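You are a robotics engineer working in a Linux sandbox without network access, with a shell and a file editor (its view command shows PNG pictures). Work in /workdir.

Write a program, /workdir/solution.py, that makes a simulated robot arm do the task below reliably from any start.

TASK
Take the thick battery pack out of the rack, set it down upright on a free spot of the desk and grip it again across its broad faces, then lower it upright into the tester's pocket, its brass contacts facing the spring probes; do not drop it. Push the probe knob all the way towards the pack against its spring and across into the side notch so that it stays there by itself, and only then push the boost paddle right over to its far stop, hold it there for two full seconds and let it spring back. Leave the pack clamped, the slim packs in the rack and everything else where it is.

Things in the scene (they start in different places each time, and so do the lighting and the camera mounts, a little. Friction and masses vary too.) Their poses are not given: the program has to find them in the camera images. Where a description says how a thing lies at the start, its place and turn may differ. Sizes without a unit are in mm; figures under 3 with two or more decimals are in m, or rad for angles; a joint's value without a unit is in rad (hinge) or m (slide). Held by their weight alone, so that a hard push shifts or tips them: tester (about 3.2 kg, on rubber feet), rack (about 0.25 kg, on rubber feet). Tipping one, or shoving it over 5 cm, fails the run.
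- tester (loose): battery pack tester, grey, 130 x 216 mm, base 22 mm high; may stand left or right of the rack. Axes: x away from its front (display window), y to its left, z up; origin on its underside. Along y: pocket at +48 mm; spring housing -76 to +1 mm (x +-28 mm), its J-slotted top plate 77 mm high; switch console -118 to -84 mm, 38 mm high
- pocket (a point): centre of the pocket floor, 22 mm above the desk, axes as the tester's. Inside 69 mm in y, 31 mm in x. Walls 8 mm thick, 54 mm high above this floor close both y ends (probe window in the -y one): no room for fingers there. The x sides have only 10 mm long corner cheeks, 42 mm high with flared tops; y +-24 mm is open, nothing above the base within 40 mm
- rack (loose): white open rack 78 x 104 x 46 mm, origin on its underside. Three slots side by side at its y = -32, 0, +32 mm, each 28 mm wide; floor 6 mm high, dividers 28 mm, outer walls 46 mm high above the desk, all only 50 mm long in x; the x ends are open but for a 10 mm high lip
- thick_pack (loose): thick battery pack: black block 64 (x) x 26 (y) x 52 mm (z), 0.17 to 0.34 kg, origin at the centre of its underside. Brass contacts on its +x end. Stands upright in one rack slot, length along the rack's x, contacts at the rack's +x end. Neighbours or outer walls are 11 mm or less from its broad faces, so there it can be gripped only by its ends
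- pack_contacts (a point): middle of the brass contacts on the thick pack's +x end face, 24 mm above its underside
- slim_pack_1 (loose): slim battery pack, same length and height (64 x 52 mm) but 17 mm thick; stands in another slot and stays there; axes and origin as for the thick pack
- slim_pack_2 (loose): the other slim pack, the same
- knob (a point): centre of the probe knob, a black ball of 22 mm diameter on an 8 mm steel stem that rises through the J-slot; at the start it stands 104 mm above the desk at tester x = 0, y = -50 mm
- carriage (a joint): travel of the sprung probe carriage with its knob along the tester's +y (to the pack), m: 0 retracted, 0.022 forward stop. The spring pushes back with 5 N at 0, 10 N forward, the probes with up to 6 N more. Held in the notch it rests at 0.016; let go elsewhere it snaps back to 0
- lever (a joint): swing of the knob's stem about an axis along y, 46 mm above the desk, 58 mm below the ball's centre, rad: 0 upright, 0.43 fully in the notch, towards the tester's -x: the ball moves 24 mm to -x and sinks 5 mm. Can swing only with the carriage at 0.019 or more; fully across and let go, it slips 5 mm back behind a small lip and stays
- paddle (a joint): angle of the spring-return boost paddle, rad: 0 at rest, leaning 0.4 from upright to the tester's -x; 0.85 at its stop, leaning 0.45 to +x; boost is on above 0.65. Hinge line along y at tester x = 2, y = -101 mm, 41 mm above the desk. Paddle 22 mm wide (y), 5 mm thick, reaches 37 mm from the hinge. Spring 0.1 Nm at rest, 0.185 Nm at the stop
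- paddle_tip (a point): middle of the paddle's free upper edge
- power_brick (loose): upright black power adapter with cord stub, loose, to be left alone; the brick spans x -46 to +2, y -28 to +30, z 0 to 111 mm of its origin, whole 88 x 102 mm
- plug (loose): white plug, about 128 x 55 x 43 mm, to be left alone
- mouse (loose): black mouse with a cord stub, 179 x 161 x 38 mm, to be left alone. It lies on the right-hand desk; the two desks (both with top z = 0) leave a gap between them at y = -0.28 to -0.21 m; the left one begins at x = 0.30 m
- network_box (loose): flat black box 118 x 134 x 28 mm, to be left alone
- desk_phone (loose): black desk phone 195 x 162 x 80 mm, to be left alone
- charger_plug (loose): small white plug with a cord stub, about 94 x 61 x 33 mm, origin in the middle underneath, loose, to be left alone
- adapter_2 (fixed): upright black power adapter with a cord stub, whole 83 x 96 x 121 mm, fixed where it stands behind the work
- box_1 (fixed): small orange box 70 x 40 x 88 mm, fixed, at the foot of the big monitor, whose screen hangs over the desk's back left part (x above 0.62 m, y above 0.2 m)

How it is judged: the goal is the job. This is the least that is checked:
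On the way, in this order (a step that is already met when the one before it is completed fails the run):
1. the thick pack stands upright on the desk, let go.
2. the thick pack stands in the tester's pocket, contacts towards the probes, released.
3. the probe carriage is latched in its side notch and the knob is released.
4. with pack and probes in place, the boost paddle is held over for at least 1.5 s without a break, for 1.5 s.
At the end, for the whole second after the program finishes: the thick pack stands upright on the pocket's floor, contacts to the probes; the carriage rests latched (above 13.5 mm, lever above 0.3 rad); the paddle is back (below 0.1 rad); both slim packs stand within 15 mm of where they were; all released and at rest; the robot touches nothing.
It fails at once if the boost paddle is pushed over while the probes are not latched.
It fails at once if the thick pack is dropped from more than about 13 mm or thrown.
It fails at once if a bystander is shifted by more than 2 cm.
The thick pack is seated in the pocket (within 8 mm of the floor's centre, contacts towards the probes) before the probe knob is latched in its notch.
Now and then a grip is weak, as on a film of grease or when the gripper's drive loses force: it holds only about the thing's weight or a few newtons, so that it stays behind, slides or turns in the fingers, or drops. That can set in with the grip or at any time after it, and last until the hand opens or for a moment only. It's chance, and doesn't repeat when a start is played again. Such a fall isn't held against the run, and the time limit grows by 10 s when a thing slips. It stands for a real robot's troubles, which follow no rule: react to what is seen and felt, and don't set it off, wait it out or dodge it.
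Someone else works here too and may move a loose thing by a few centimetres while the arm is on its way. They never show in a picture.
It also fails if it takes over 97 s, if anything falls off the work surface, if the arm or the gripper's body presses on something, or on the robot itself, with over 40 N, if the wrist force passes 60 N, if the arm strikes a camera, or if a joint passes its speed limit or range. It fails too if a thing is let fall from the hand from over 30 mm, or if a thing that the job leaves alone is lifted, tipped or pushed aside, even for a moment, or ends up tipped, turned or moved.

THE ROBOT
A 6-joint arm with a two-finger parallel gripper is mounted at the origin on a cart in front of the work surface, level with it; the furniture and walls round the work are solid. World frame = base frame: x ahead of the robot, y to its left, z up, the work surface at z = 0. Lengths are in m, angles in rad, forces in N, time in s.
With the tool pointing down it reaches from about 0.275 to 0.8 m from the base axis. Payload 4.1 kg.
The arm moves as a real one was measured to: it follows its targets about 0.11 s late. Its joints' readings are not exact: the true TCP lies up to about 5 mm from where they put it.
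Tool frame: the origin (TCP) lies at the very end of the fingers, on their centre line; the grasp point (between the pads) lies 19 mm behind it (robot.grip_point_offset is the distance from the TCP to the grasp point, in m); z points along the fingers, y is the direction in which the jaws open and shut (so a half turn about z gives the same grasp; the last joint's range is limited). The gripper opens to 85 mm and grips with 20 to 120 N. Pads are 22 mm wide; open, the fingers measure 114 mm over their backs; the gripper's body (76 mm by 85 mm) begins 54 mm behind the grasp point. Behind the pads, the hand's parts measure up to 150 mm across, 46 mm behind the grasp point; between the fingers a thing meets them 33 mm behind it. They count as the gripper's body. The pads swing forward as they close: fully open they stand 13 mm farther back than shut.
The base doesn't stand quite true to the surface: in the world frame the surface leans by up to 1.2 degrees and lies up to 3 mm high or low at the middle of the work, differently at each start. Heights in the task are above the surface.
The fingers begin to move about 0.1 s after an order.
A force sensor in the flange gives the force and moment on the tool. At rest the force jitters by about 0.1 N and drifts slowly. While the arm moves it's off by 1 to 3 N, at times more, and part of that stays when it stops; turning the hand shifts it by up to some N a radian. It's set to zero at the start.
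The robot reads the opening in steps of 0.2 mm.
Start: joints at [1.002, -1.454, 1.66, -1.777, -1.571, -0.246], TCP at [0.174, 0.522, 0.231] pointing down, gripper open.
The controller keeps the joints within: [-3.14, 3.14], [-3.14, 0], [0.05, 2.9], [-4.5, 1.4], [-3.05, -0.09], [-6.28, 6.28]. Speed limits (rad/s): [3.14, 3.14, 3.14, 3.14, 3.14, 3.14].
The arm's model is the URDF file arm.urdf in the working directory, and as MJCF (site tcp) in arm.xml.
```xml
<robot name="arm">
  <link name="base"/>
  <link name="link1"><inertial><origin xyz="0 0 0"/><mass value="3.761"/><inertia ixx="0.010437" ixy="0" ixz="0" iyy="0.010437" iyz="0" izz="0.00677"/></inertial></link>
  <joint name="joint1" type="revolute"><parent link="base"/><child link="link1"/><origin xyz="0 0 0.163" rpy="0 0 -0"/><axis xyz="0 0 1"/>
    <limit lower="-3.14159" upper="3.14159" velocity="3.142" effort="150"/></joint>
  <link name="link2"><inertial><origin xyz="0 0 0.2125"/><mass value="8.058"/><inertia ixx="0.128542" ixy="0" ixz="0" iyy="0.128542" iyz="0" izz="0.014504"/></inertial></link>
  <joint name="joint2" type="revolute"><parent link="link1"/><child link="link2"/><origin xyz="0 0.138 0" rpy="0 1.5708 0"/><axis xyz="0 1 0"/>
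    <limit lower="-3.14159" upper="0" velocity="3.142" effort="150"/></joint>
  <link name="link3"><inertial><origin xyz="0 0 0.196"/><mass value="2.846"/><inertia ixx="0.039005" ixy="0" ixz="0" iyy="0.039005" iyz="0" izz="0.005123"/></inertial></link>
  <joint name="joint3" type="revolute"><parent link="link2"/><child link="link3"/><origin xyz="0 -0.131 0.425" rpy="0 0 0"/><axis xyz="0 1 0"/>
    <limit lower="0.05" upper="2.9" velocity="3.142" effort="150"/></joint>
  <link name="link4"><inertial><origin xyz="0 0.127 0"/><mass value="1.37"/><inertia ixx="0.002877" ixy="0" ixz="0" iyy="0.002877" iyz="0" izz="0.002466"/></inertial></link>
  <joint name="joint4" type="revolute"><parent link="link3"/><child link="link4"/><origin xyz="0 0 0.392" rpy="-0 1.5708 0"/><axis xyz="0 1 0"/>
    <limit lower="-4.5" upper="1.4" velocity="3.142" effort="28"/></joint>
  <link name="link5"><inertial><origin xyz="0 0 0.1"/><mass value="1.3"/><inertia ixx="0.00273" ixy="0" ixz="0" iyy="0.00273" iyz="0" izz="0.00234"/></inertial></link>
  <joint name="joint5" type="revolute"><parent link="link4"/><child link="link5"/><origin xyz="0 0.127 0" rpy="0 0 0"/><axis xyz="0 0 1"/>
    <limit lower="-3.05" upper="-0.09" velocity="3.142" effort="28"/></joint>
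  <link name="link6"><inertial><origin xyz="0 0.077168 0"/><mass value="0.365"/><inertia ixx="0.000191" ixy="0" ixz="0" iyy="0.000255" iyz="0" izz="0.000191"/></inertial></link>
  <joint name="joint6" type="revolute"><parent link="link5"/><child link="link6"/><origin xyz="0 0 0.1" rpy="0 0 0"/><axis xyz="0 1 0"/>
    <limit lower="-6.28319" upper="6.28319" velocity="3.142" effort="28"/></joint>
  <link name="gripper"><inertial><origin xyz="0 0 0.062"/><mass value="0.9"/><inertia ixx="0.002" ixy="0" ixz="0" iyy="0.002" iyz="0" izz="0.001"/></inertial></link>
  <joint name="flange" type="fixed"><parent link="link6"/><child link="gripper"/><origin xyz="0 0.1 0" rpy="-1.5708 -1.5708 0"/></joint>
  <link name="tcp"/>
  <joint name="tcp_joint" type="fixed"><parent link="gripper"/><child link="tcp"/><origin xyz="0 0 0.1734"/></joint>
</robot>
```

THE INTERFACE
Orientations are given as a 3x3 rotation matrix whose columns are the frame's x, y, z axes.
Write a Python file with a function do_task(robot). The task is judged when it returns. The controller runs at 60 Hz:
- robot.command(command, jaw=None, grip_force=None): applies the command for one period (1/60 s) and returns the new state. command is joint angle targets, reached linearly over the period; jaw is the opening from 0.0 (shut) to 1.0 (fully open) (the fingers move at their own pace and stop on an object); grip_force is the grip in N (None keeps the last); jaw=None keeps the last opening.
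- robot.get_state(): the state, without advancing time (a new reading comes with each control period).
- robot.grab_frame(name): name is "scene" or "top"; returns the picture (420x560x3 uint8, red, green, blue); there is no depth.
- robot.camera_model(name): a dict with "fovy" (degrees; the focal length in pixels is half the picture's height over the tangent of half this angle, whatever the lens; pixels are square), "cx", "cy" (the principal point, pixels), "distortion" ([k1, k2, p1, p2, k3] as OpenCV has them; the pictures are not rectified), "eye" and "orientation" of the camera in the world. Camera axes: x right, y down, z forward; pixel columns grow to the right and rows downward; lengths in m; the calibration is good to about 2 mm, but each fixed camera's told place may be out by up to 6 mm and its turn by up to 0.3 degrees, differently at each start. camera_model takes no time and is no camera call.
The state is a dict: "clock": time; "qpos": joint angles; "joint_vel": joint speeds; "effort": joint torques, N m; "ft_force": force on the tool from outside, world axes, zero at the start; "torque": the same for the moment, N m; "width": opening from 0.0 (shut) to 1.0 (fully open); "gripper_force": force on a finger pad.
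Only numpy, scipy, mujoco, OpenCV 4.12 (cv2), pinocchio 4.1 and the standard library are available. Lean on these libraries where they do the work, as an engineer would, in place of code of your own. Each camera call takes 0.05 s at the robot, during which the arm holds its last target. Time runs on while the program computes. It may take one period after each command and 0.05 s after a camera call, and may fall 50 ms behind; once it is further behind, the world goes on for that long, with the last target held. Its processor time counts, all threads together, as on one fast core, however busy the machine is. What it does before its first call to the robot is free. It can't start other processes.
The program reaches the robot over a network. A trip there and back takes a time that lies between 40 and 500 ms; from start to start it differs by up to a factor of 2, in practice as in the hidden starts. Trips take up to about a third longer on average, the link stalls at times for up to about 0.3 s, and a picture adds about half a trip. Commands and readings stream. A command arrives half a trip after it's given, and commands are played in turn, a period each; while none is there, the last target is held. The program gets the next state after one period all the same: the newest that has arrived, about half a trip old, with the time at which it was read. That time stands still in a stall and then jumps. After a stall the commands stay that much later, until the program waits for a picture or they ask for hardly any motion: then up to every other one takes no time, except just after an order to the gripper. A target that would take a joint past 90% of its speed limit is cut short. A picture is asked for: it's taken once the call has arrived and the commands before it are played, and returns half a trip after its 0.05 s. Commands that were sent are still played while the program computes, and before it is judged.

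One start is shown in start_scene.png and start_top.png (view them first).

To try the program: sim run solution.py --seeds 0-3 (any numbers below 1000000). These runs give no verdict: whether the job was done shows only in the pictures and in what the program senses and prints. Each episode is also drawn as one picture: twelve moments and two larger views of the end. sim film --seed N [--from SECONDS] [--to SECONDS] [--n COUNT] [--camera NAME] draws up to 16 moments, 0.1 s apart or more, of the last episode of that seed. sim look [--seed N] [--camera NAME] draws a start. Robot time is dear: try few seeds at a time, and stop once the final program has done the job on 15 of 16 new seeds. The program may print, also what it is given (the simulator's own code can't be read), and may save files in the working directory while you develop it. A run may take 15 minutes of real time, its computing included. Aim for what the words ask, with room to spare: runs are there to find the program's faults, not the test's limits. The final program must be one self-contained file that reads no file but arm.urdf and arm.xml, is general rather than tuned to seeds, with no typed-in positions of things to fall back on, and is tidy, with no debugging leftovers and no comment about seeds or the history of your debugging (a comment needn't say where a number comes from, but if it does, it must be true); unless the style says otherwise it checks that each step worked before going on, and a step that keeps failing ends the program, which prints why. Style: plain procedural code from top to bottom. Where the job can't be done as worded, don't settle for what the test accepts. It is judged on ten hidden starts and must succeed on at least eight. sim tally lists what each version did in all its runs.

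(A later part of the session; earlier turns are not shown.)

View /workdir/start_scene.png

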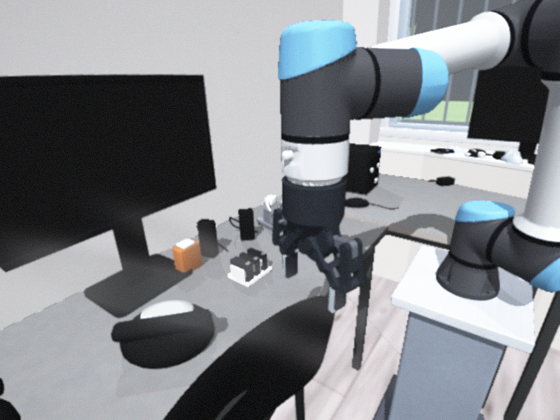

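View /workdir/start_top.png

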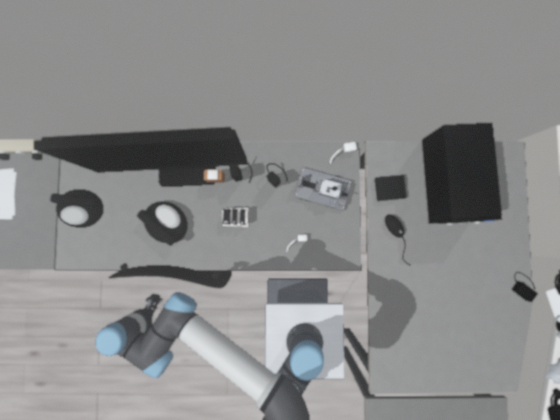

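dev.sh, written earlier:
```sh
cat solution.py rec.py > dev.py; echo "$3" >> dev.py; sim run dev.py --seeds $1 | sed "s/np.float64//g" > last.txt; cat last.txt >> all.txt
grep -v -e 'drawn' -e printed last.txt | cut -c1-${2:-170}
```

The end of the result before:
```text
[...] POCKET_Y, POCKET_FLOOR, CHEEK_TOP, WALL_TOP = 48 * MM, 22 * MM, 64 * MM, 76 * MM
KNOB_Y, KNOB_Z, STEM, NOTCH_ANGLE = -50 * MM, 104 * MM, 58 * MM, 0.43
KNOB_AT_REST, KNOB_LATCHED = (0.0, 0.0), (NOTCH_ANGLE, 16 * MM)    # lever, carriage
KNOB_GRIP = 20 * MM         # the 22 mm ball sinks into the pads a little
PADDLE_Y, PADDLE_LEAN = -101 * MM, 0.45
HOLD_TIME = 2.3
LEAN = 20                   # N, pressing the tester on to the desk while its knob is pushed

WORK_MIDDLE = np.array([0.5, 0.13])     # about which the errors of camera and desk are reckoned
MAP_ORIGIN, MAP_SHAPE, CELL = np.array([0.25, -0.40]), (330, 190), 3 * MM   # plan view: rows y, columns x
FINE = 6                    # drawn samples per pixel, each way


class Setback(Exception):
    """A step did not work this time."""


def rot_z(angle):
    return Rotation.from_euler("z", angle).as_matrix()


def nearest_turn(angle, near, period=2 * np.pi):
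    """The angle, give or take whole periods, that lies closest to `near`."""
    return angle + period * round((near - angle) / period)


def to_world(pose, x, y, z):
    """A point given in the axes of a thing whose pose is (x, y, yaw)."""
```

```bash
cd /workdir && cp solution.py v3.py && cat -n solution.py | sed -n 1,470p
```

```bash
cd /workdir && cat -n solution.py | sed -n '470,$p'; cat dev.sh; cat rec.py; sim tally
```

```text
     1	"""Move the thick battery pack from its rack into the tester, latch the probes, hold the boost paddle.
     2	
     3	Things are found by fitting simple solid models to the top picture. That camera is tied to the
     4	arm by watching the blue wrist cap and the pack the arm has set down; heights come from touch.
     5	Lengths are in m, except in the solid models and where they are multiplied by MM.
     6	"""
     7	from itertools import chain
     8	from types import SimpleNamespace
     9	
    10	import cv2
    11	import mujoco
    12	import numpy as np
    13	from scipy.ndimage import distance_transform_edt
    14	from scipy.optimize import least_squares
    15	from scipy.spatial.transform import Rotation
    16	
    17	MM = 1e-3
    18	RATE = 60
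    19	UP = np.array([0.0, 0.0, 1.0])
    20	
    21	FULL_OPENING = 85 * MM
    22	WRIST_TO_TCP = 0.2734       # moments are reported about the last joint's origin
    23	CAP_HEIGHT, CAP_RADIUS = 0.320, 0.0363   # rim of the blue wrist cap, above the TCP
    24	FEEL_SPEED, TOUCH_SPEED = 17 * MM, 10 * MM      # where a touch is possible, and where it is expected
    25	TRAVEL_Z = 0.16             # TCP height that clears everything on the desk
    26	MIDDLE_YAW = -0.8           # hand yaws are chosen near this, well inside the last joint's range
    27	GRIP_DEPTH = 34 * MM        # TCP below the top of a gripped pack
    28	
    29	PACK_SIZE = np.array([64, 26, 52]) * MM
    30	PACK_LENGTH, PACK_WIDTH, PACK_HEIGHT = PACK_SIZE
    31	POSTURES = Rotation.from_euler("xy", [(0, 0), (90, 0), (-90, 0), (180, 0), (0, 90), (0, -90)], degrees=True).as_matrix()
    32	SLOT_PITCH, RACK_FLOOR = 32 * MM, 6 * MM
    33	POCKET_Y, POCKET_FLOOR, CHEEK_TOP, WALL_TOP = 48 * MM, 22 * MM, 64 * MM, 76 * MM
    34	KNOB_Y, KNOB_Z, STEM, NOTCH_ANGLE = -50 * MM, 104 * MM, 58 * MM, 0.43
    35	KNOB_AT_REST, KNOB_LATCHED = (0.0, 0.0), (NOTCH_ANGLE, 16 * MM)    # lever, carriage
    36	KNOB_GRIP = 20 * MM         # the 22 mm ball sinks into the pads a little
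    37	PADDLE_Y, PADDLE_LEAN = -101 * MM, 0.45
    38	HOLD_TIME = 2.3
    39	LEAN = 20                   # N, pressing the tester on to the desk while its knob is pushed
    40	
    41	WORK_MIDDLE = np.array([0.5, 0.13])     # about which the errors of camera and desk are reckoned
    42	MAP_ORIGIN, MAP_SHAPE, CELL = np.array([0.25, -0.40]), (330, 190), 3 * MM   # plan view: rows y, columns x
    43	FINE = 6                    # drawn samples per pixel, each way
    44	
    45	
    46	class Setback(Exception):
    47	    """A step did not work this time."""
    48	
    49	
    50	def rot_z(angle):
    51	    return Rotation.from_euler("z", angle).as_matrix()
    52	
    53	
    54	def nearest_turn(angle, near, period=2 * np.pi):
    55	    """The angle, give or take whole periods, that lies closest to `near`."""
    56	    return angle + period * round((near - angle) / period)
    57	
    58	
    59	def to_world(pose, x, y, z):
    60	    """A point given in the axes of a thing whose pose is (x, y, yaw)."""
    61	    return np.array([pose[0], pose[1], 0.0]) + rot_z(pose[2]) @ [x, y, z]
    62	
    63	
    64	def ball_position(lever, carriage):
    65	    """The centre of the knob in the tester's axes."""
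    66	    return np.array([-STEM * np.sin(lever), KNOB_Y + carriage, KNOB_Z - STEM * (1 - np.cos(lever))])
    67	
    68	
    69	# ---------------------------------------------------------------- solid models (mm)
    70	# A face is (corners, surface name). The shade of each surface is fitted to the picture.
    71	
    72	def prism(outline, z0, z1, top, sides=()):
    73	    low, high = (np.c_[outline, np.full(len(outline), z)] for z in (z0, z1))
    74	    faces = [(np.array([low[i - 1], low[i], high[i], high[i - 1]]), sides[i % len(sides)])
    75	             for i in range(len(outline) if sides else 0)]
    76	    return faces + [(high, top)]
    77	
    78	
    79	def patch(x0, x1, y0, y1, z, name):
    80	    return prism([(x0, y0), (x1, y0), (x1, y1), (x0, y1)], z, z, name)
    81	
    82	
    83	def box(x0, x1, y0, y1, z0, z1, top, side):
    84	    return prism([(x0, y0), (x1, y0), (x1, y1), (x0, y1)], z0, z1, top, (side + " x", side + " y"))
    85	
    86	
    87	def rounded(x0, x1, y0, y1, r):
    88	    centres = [(x1 - r, y1 - r), (x0 + r, y1 - r), (x0 + r, y0 + r), (x1 - r, y0 + r)]
    89	    return [(x + r * np.cos(a), y + r * np.sin(a))
    90	            for k, (x, y) in enumerate(centres) for a in np.radians(90 * k + np.array([10, 45, 80]))]
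    91	
    92	
    93	def placed(faces, turn, shift):
    94	    return [(corners @ turn.T + shift, name) for corners, name in faces]
    95	
    96	
    97	def make_model(ground, parts):
    98	    """`ground` is drawn first, then the parts that stand on it, the farthest first."""
    99	    faces = ground + [face for part in parts for face in part]
   100	    names = ["desk"] + sorted({name for _, name in faces})
   101	    return SimpleNamespace(
   102	        names=names,
   103	        surface=[names.index(name) for _, name in faces],
   104	        points=np.vstack([c for c, _ in faces]) * MM,
   105	        first=np.cumsum([0] + [len(c) for c, _ in faces]),
   106	        normals=np.array([np.cross(c[1] - c[0], c[2] - c[1]) for c, _ in faces]),
   107	        part=np.repeat(np.arange(len(parts) + 1), [len(ground)] + [len(part) for part in parts]),
   108	        centres=np.array([np.vstack([c for c, _ in part]).mean(0) for part in parts]) * MM)
   109	
   110	
   111	def pack_faces(half=13):
   112	    """A pack has a label on each broad face and a light tag on top, at the end without contacts."""
   113	    faces = prism([(-32, -half), (32, -half), (32, half), (-32, half)], 0, 52, "pack", ("pack side",))
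   114	    faces.append((np.array([(-32, -half, 0), (-32, half, 0), (32, half, 0), (32, -half, 0)]), "pack"))
   115	    faces.append((np.array([(32, -0.55 * half, 17), (32, 0.55 * half, 17), (32, 0.55 * half, 31), (32, -0.55 * half, 31)]), "brass"))
   116	    for side in (-1, 1):
   117	        label = np.array([(x, side * half, z) for x, z in ((-27, 11), (21, 11), (21, 37), (-27, 37))])
   118	        faces.append((label[::-side], "label"))
   119	    return faces + patch(-30, -18, -0.62 * half, 0.62 * half, 52, "tag")
   120	
   121	
   122	def resting_pack_model(posture):
   123	    """The thick pack at rest on the desk, turned by `posture` from upright."""
   124	    centre = [0, 0, np.abs(posture[2]) @ PACK_SIZE / MM / 2]
   125	    faces = [(c, "pack" if name == "pack side" and np.ptp(c[:, 2]) < 1 else name)
   126	             for c, name in placed(pack_faces(), posture, centre - posture @ [0, 0, 26])]
   127	    model = make_model([], [faces])
   128	    model.posture = posture
   129	    return model
   130	
   131	
   132	def rack_model(thick_slot, emptied=False):
   133	    parts = [box(-25, 25, y - 1.5, y + 1.5, 6, 28, "divider", "rack") for y in (-16, 16)]
   134	    parts += [box(-25, 25, y - 3, y + 3, 6, 46, "rack", "rack") for y in (-49, 49)]
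   135	    parts += [placed(pack_faces(13 if slot == thick_slot else 8.5), np.eye(3), [0, 32 * slot, 6])
   136	              for slot in (-1, 0, 1) if not (emptied and slot == thick_slot)]
   137	    return make_model(box(-39, 39, -52, 52, 0, 9, "tray", "rack"), parts)
   138	
   139	
   140	def tester_model(loaded=False, latched=False):
   141	    base = prism(rounded(-65, 65, -122, 94, 6), 4, 22, "base", ("base side",)) + patch(-11.5, 11.5, 16.5, 79.5, 22, "mat")
   142	    console = box(-45, 45, -118, -84, 22, 38, "console", "wall") + patch(-24, 24, -117, -85, 40, "hinge")
   143	    console.append((np.array([(-13, -112, 74), (2, -112, 45), (2, -90, 45), (-13, -90, 74)]), "black"))
   144	    x, y, z = (-24, -34, 99) if latched else (0, -50, 104)
   145	    housing = box(-28, 28, -76, 1, 22, 76, "rim", "wall") + prism(rounded(-28.5, 28.5, -77, 2, 8), 77, 77, "plate")
   146	    housing += patch(-5, 5, -55, -24, 77, "slot") + patch(-18, -5, -38, -24, 77, "notch")
   147	    housing += prism(rounded(x - 9.5, x + 9.5, y - 9.5, y + 9.5, 9.5), z, z, "black")
   148	    parts = [console, housing] + [box(-23, 23, y, y + 8, 22, 76, "rim", "wall") for y in (5.5, 82.5)]
   149	    parts += [box(x, x + 5, y, y + 10, 22, 64, "rim", "wall") for x in (-20.5, 15.5) for y in (13.5, 72.5)]
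   150	    if loaded:
   151	        parts.append(placed(pack_faces(), rot_z(-np.pi / 2), [0, 49, 22]))
   152	    return make_model(base, parts)
   153	
   154	
   155	# Rough shades for the first, coarse match; surfaces not listed look like the desk.
   156	TYPICAL_SHADE = {"desk": 160, "mat": 55, "plate": 245, "notch": 110, "black": 40, "hinge": 115, "tray": 215,
   157	                 "rack": 220, "divider": 215, "pack": 55, "pack side": 40, "label": 195, "tag": 170, "brass": 170}
   158	
   159	
   160	# ---------------------------------------------------------------- pictures
   161	
   162	def make_camera(told, blur, darkest):
   163	    """`blur` is in pixels; `darkest` is how dark a background can be, as a share of the desk's shade."""
   164	    focal = 210 / np.tan(np.radians(told["fovy"]) / 2)
   165	    return SimpleNamespace(K=np.array([[focal, 0, told["cx"]], [0, focal, told["cy"]], [0, 0, 1]]),
   166	                           distortion=np.array(told["distortion"], float), eye=np.array(told["eye"], float),
   167	                           axes=np.array(told["orientation"], float), blur=blur, darkest=darkest)
   168	
   169	
   170	def project(cam, points):
   171	    local = (np.reshape(points, (-1, 3)) - cam.eye) @ cam.axes
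   172	    return cv2.projectPoints(local, np.zeros(3), np.zeros(3), cam.K, cam.distortion)[0].reshape(-1, 2)
   173	
   174	
   175	def unproject(cam, pixels, z):
   176	    flat = cv2.undistortPoints(np.reshape(pixels, (-1, 1, 2)).astype(float), cam.K, cam.distortion).reshape(-1, 2)
   177	    rays = np.c_[flat, np.ones(len(flat))] @ cam.axes.T
   178	    return cam.eye + rays * (z - cam.eye[2]) / rays[:, 2:]
   179	
   180	
   181	def grey(picture):
   182	    return cv2.cvtColor(picture, cv2.COLOR_RGB2GRAY).astype(np.float32)
   183	
   184	
   185	def world_points(model, pose):
   186	    return model.points @ rot_z(pose[2]).T + [pose[0], pose[1], 0]
   187	
   188	
   189	def window(cam, model, pose, margin):
   190	    """The rows and columns of the picture round a model, as slices."""
   191	    pixels = project(cam, world_points(model, pose))
   192	    u0, v0 = np.maximum(pixels.min(0).astype(int) - margin, 0)
   193	    u1, v1 = np.minimum(pixels.max(0).astype(int) + margin + 2, [560, 420])
   194	    return slice(v0, v1), slice(u0, u1)
   195	
   196	
   197	def draw(cam, model, pose, area):
   198	    """Which surface is seen at each fine sample of a window."""
   199	    rows, cols = area
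   200	    turn, points = rot_z(pose[2]), world_points(model, pose)
   201	    corners = (project(cam, points) - [cols.start - 0.5, rows.start - 0.5]) * FINE - 0.5
   202	    corners = np.round(corners * 16).astype(np.int32)
   203	    facing = np.sum((model.normals @ turn.T) * (cam.eye - points[model.first[:-1]]), axis=1) > 0
   204	    distance = np.linalg.norm((model.centres @ turn.T)[:, :2] + pose[:2] - cam.eye[:2], axis=1)
   205	    out = np.zeros(((rows.stop - rows.start) * FINE, (cols.stop - cols.start) * FINE), np.uint8)
   206	    for i in np.argsort(-np.r_[np.inf, distance][model.part], kind="stable"):
   207	        if facing[i]:
   208	            cv2.fillConvexPoly(out, corners[model.first[i]:model.first[i + 1]], model.surface[i], cv2.LINE_8, 4)
   209	    return out
   210	
   211	
   212	def soften(cam, fine):
   213	    coarse = cv2.resize(fine, None, fx=1 / FINE, fy=1 / FINE, interpolation=cv2.INTER_AREA)
   214	    return cv2.GaussianBlur(coarse.astype(np.float32), (0, 0), cam.blur)
   215	
   216	
   217	def typical_shades(model):
   218	    return np.array([TYPICAL_SHADE.get(name, TYPICAL_SHADE["desk"]) for name in model.names], float)
   219	
   220	
   221	def render(cam, model, pose, area, shades):
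   222	    table = np.zeros(256, np.uint8)
   223	    table[:len(shades)] = shades
   224	    return soften(cam, cv2.LUT(draw(cam, model, pose, area), table))
   225	
   226	
   227	def weighted_solve(matrix, target, weights):
   228	    weighted = matrix.T * weights
   229	    return np.linalg.solve(weighted @ matrix + 0.3 * np.eye(matrix.shape[1]), weighted @ target)
   230	
   231	
   232	def even_background(cam, crop, showing):
   233	    """Take the shadows out of what shows round a model, judging by the pixels just clear of it."""
   234	    clear = np.float32(showing > 0.96)
   235	    desk = np.percentile(crop[clear > 0], 75)
   236	    nearby = (cv2.GaussianBlur(crop * clear, (9, 9), 1.0) + 1e-4 * desk) / (cv2.GaussianBlur(clear, (9, 9), 1.0) + 1e-4)
   237	    return crop + showing * (desk - np.clip(nearby, cam.darkest * desk, 1.05 * desk))
   238	
   239	
   240	def fit(cam, image, model, pose, rounds=7, margin=1):
   241	    """Refine a pose, together with the surfaces' shades, until the model looks like the picture."""
   242	    pose, typical = np.array(pose, float), typical_shades(model)
   243	    area = window(cam, model, pose, 6)
   244	    steps = np.array([MM, MM, MM / np.abs(model.points[:, :2]).max()])
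   245	    for count in range(rounds):
   246	        surfaces = draw(cam, model, pose, area)
   247	        cover = np.array([soften(cam, cv2.compare(surfaces, k, cv2.CMP_EQ)) / 255 for k in range(len(model.names))])
   248	        if count < 3:
   249	            mask = cv2.dilate(np.uint8(cover[0] < 0.5), np.ones((2 * margin + 1,) * 2)) > 0
   250	        mix, seen = cover[:, mask].T, even_background(cam, image[area], cover[0])[mask]
   251	        usual = np.polyval(np.polyfit(mix @ typical, seen, 1), typical)
   252	        weights = np.ones(len(seen))
   253	        for _ in range(2):
   254	            shades = usual + weighted_solve(mix, seen - mix @ usual, weights)
   255	            error = seen - mix @ shades
   256	            weights = 1 / (1 + (error / (24 if count < 2 else 12)) ** 2)
   257	        halved = np.clip(shades / 2 + 50, 0, 255)
   258	        slopes = [(render(cam, model, pose + step, area, halved) - render(cam, model, pose - step, area, halved))[mask]
   259	                  for step in np.diag(steps)]
   260	        change = weighted_solve(np.c_[np.transpose(slopes), mix], error, weights)[:3]
   261	        pose += np.clip(change, -3, 3) * steps
   262	        if count > 1 and np.abs(change).max() < 0.1:
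   263	            break
   264	    return SimpleNamespace(pose=pose, model=model, margin=margin, shade=dict(zip(model.names, shades)),
   265	                           misfit=np.mean(np.log1p((error / (0.25 * seen.std())) ** 2)),
   266	                           explained=1 - np.mean(error ** 2) / seen.var())
   267	
   268	
   269	def map_cells(step=1):
   270	    """World x and y of the plan view's cells."""
   271	    rows, cols = (np.arange(n // step) * step + (step - 1) / 2 for n in MAP_SHAPE)
   272	    return np.meshgrid(MAP_ORIGIN[0] + cols * CELL, MAP_ORIGIN[1] + rows * CELL)
   273	
   274	
   275	def plan_view(cam, image, z):
   276	    """The picture laid out on the level plane at height z."""
   277	    x, y = map_cells(2)
   278	    pixels = project(cam, np.dstack([x, y, np.full(x.shape, z)])).reshape(*x.shape, 2).astype(np.float32)
   279	    return cv2.remap(image, cv2.resize(pixels, MAP_SHAPE[::-1]), None, cv2.INTER_LINEAR)
   280	
   281	
   282	def footprint(thing):
   283	    """The plan view's cells that a fitted thing covers."""
   284	    cells = np.int32((world_points(thing.model, thing.pose)[:, :2] - MAP_ORIGIN) / CELL)
   285	    return cv2.fillConvexPoly(np.zeros(MAP_SHAPE, np.uint8), cv2.convexHull(cells), 1) > 0
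   286	
   287	
   288	def search(plan, model, yaws, near=None, radius=0.09, ceiling=255):
   289	    """The pose at which a model seen from straight above, no brighter than `ceiling`, matches the plan view best."""
   290	    half = int(np.linalg.norm(model.points[:, :2], axis=1).max() / CELL) + 5
   291	    above = SimpleNamespace(K=np.array([[100 / CELL, 0, half], [0, -100 / CELL, half], [0, 0, 1]]),
   292	                            distortion=np.zeros(5), eye=100 * UP, axes=np.diag([1.0, -1, -1]), blur=1.3)
   293	    sketch = render(above, model, np.zeros(3), (slice(0, 2 * half + 1),) * 2, typical_shades(model))
   294	    corner = np.zeros(2, int)
   295	    if near is not None:
   296	        middle, reach = np.int32((near[:2] - MAP_ORIGIN) / CELL), int(radius / CELL) + half
   297	        corner = np.maximum(middle - reach, 0)
   298	        plan = plan[corner[1]:middle[1] + reach, corner[0]:middle[0] + reach]
   299	    best_score, best_pose = -1, None
   300	    for yaw in yaws:
   301	        turned = cv2.warpAffine(sketch, cv2.getRotationMatrix2D((half, half), -np.degrees(yaw), 1), sketch.shape,
   302	                                borderMode=cv2.BORDER_REPLICATE)
   303	        x, y, w, h = cv2.boundingRect(cv2.dilate(np.uint8(abs(turned - TYPICAL_SHADE["desk"]) > 8), np.ones((5, 5))))
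   304	        scores = cv2.matchTemplate(plan, np.minimum(turned[y:y + h, x:x + w], ceiling), cv2.TM_CCOEFF_NORMED)
   305	        _, score, _, at = cv2.minMaxLoc(scores)
   306	        if score > best_score:
   307	            best_score, best_pose = score, np.r_[MAP_ORIGIN + (corner + at + half - [x, y]) * CELL, yaw]
   308	    return best_pose
   309	
   310	
   311	def edge_field(image):
   312	    """The direction of the edges, with their strength levelled out."""
   313	    slope = np.dstack([cv2.Sobel(image, cv2.CV_32F, 1, 0), cv2.Sobel(image, cv2.CV_32F, 0, 1)])
   314	    return slope / np.sqrt(np.sum(slope ** 2, axis=2, keepdims=True) + 60 ** 2)
   315	
   316	
   317	# ---------------------------------------------------------------- moving the arm
   318	
   319	ARM_MODEL = mujoco.MjModel.from_xml_path("arm.xml")
   320	ARM_DATA = mujoco.MjData(ARM_MODEL)
   321	
   322	
   323	def tcp_pose(joints):
   324	    ARM_DATA.qpos[:] = joints
   325	    mujoco.mj_kinematics(ARM_MODEL, ARM_DATA)
   326	    return ARM_DATA.site("tcp").xpos.copy(), ARM_DATA.site("tcp").xmat.reshape(3, 3).copy()
   327	
   328	
   329	def hand_axes(yaw, tilt=0.0):
   330	    """The hand points down with its jaws along `yaw`, then is tilted about the jaws' line."""
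   331	    return Rotation.from_euler("xz", [tilt, yaw]).as_matrix() @ [[0, 1, 0], [1, 0, 0], [0, 0, -1]]
   332	
   333	
   334	def solve_joints(hand, joints):
   335	    """Joint angles near `joints` for a hand pose (x, y, z, yaw, tilt)."""
   336	    jacobian, axes = np.zeros((6, 6)), hand_axes(*hand[3:])
   337	    for _ in range(30):
   338	        position, reached = tcp_pose(joints)
   339	        error = np.r_[hand[:3] - position, Rotation.from_matrix(axes @ reached.T).as_rotvec()]
   340	        if np.abs(error).max() < 1e-6:
   341	            if np.all((joints > ARM_MODEL.jnt_range[:, 0]) & (joints < ARM_MODEL.jnt_range[:, 1])):
   342	                return joints
   343	            break
   344	        mujoco.mj_comPos(ARM_MODEL, ARM_DATA)
   345	        mujoco.mj_jacSite(ARM_MODEL, ARM_DATA, jacobian[:3], jacobian[3:], ARM_DATA.site("tcp").id)
   346	        change = np.linalg.solve(jacobian, error)
   347	        joints = joints + change * min(1, 0.3 / np.abs(change).max())
   348	    raise Setback("the place is out of the arm's reach")
   349	
   350	
   351	def connect(robot):
   352	    state = robot.get_state()
   353	    position, axes = tcp_pose(state["qpos"])
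   354	    return SimpleNamespace(robot=robot, states=[state], joints=np.array(state["qpos"]), jaw=1.0, force=40,
   355	                           hand=np.r_[position, np.arctan2(axes[1, 1], axes[0, 1]), 0.0], held_width=None,
   356	                           held_at=position, hang=0.0)
   357	
   358	
   359	def tcp_now(arm):
   360	    return tcp_pose(arm.states[-1]["qpos"])[0]
   361	
   362	
   363	def opening(arm):
   364	    return arm.states[-1]["width"] * FULL_OPENING
   365	
   366	
   367	def holding(arm):
   368	    return arm.held_width is not None and abs(opening(arm) - arm.held_width) < 4 * MM
   369	
   370	
   371	def tick(arm, hand=None):
   372	    """One control period. Tells whether a new reading came."""
   373	    if hand is not None:
   374	        arm.joints, arm.hand = solve_joints(hand, arm.joints), hand
   375	    state = arm.robot.command(arm.joints, arm.jaw, arm.force)
   376	    if state["clock"] <= arm.states[-1]["clock"]:
   377	        return False
   378	    arm.states.append(state)
   379	    if holding(arm):
   380	        arm.held_at = tcp_now(arm)
   381	    return True
   382	
   383	
   384	def hold(arm, seconds):
   385	    """Keep still until that much time's worth of readings has come."""
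   386	    count = 0
   387	    while count < seconds * RATE:
   388	        count += tick(arm)
   389	
   390	
   391	def settle(arm):
   392	    """Wait until the arm has caught up with its target, or as near as a load lets it."""
   393	    readings = 0
   394	    while readings < RATE:
   395	        if tick(arm):
   396	            readings += 1
   397	            state = arm.states[-1]
   398	            near = np.abs(state["qpos"] - arm.joints).max() < (0.002 if readings < 0.3 * RATE else 0.01)
   399	            if near and np.abs(state["joint_vel"]).max() < 0.02:
   400	                return
   401	
   402	
   403	def check_held(arm):
   404	    if arm.held_width is not None and not holding(arm):
   405	        raise Setback("it slipped out of the fingers")
   406	
   407	
   408	def move(arm, position, yaw=None, tilt=0.0, speed=0.5, stop=None):
   409	    """A smooth straight move, cut short if stop() holds."""
   410	    start = arm.hand
   411	    span = np.r_[position, start[3] if yaw is None else yaw, tilt] - start
   412	    path = [arm.joints]
   413	    for share in np.linspace(0.125, 1, 8):
   414	        path.append(solve_joints(start + share * span, path[-1]))
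   415	    length, sweep = np.linalg.norm(span[:3]), 8 * np.abs(np.diff(path, axis=0)).max()
   416	    count = int(RATE * max(0.2, 1.875 * length / speed, np.sqrt(3 * length), 1.875 * sweep / 2.2, np.sqrt(0.7 * sweep)))
   417	    for u in np.arange(1, count + 1) / count:
   418	        tick(arm, start + span * u ** 3 * (10 - 15 * u + 6 * u * u))
   419	        if stop and stop():
   420	            return
   421	
   422	
   423	def shift(arm, offset, speed=0.5):
   424	    move(arm, arm.hand[:3] + offset, tilt=arm.hand[4], speed=speed)
   425	
   426	
   427	def rise(arm, z=TRAVEL_Z, speed=0.5):
   428	    if arm.hand[2] < z - MM:
   429	        shift(arm, (z - arm.hand[2]) * UP, speed)
   430	
   431	
   432	def set_jaw(arm, width):
   433	    arm.jaw = width / FULL_OPENING
   434	
   435	
   436	def open_jaw(arm, width):
   437	    arm.held_width = None
   438	    set_jaw(arm, width)
   439	    for _ in range(int(1.5 * RATE)):
   440	        tick(arm)
   441	        if abs(opening(arm) - width) < 2 * MM:
   442	            return
   443	    raise Setback("the fingers are blocked")
   444	
   445	
   446	def grip(arm, width, force):
   447	    """Close on something that should be `width` wide."""
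   448	    before, arm.jaw, arm.force = opening(arm), 0.0, force
   449	    for _ in range(2 * RATE):
   450	        tick(arm)
   451	        recent = [state["width"] * FULL_OPENING for state in arm.states[-8:]]
   452	        if max(recent) < before - 2 * MM and np.ptp(recent) < 0.3 * MM:
   453	            break
   454	    if abs(opening(arm) - width) > 3 * MM:
   455	        raise Setback(f"the fingers closed to {opening(arm) / MM:.0f} mm instead of {width / MM:.0f} mm")
   456	    arm.held_width = opening(arm)
   457	
   458	
   459	def load(states):
   460	    """Mean force and moment of some readings."""
   461	    return np.mean([np.r_[state["ft_force"], state["torque"]] for state in states], axis=0)
   462	
   463	
   464	def rest_load(arm):
   465	    settle(arm)
   466	    hold(arm, 0.05)
   467	    return load(arm.states[-5:])
   468	
   469	
   470	def side_force(change):
```

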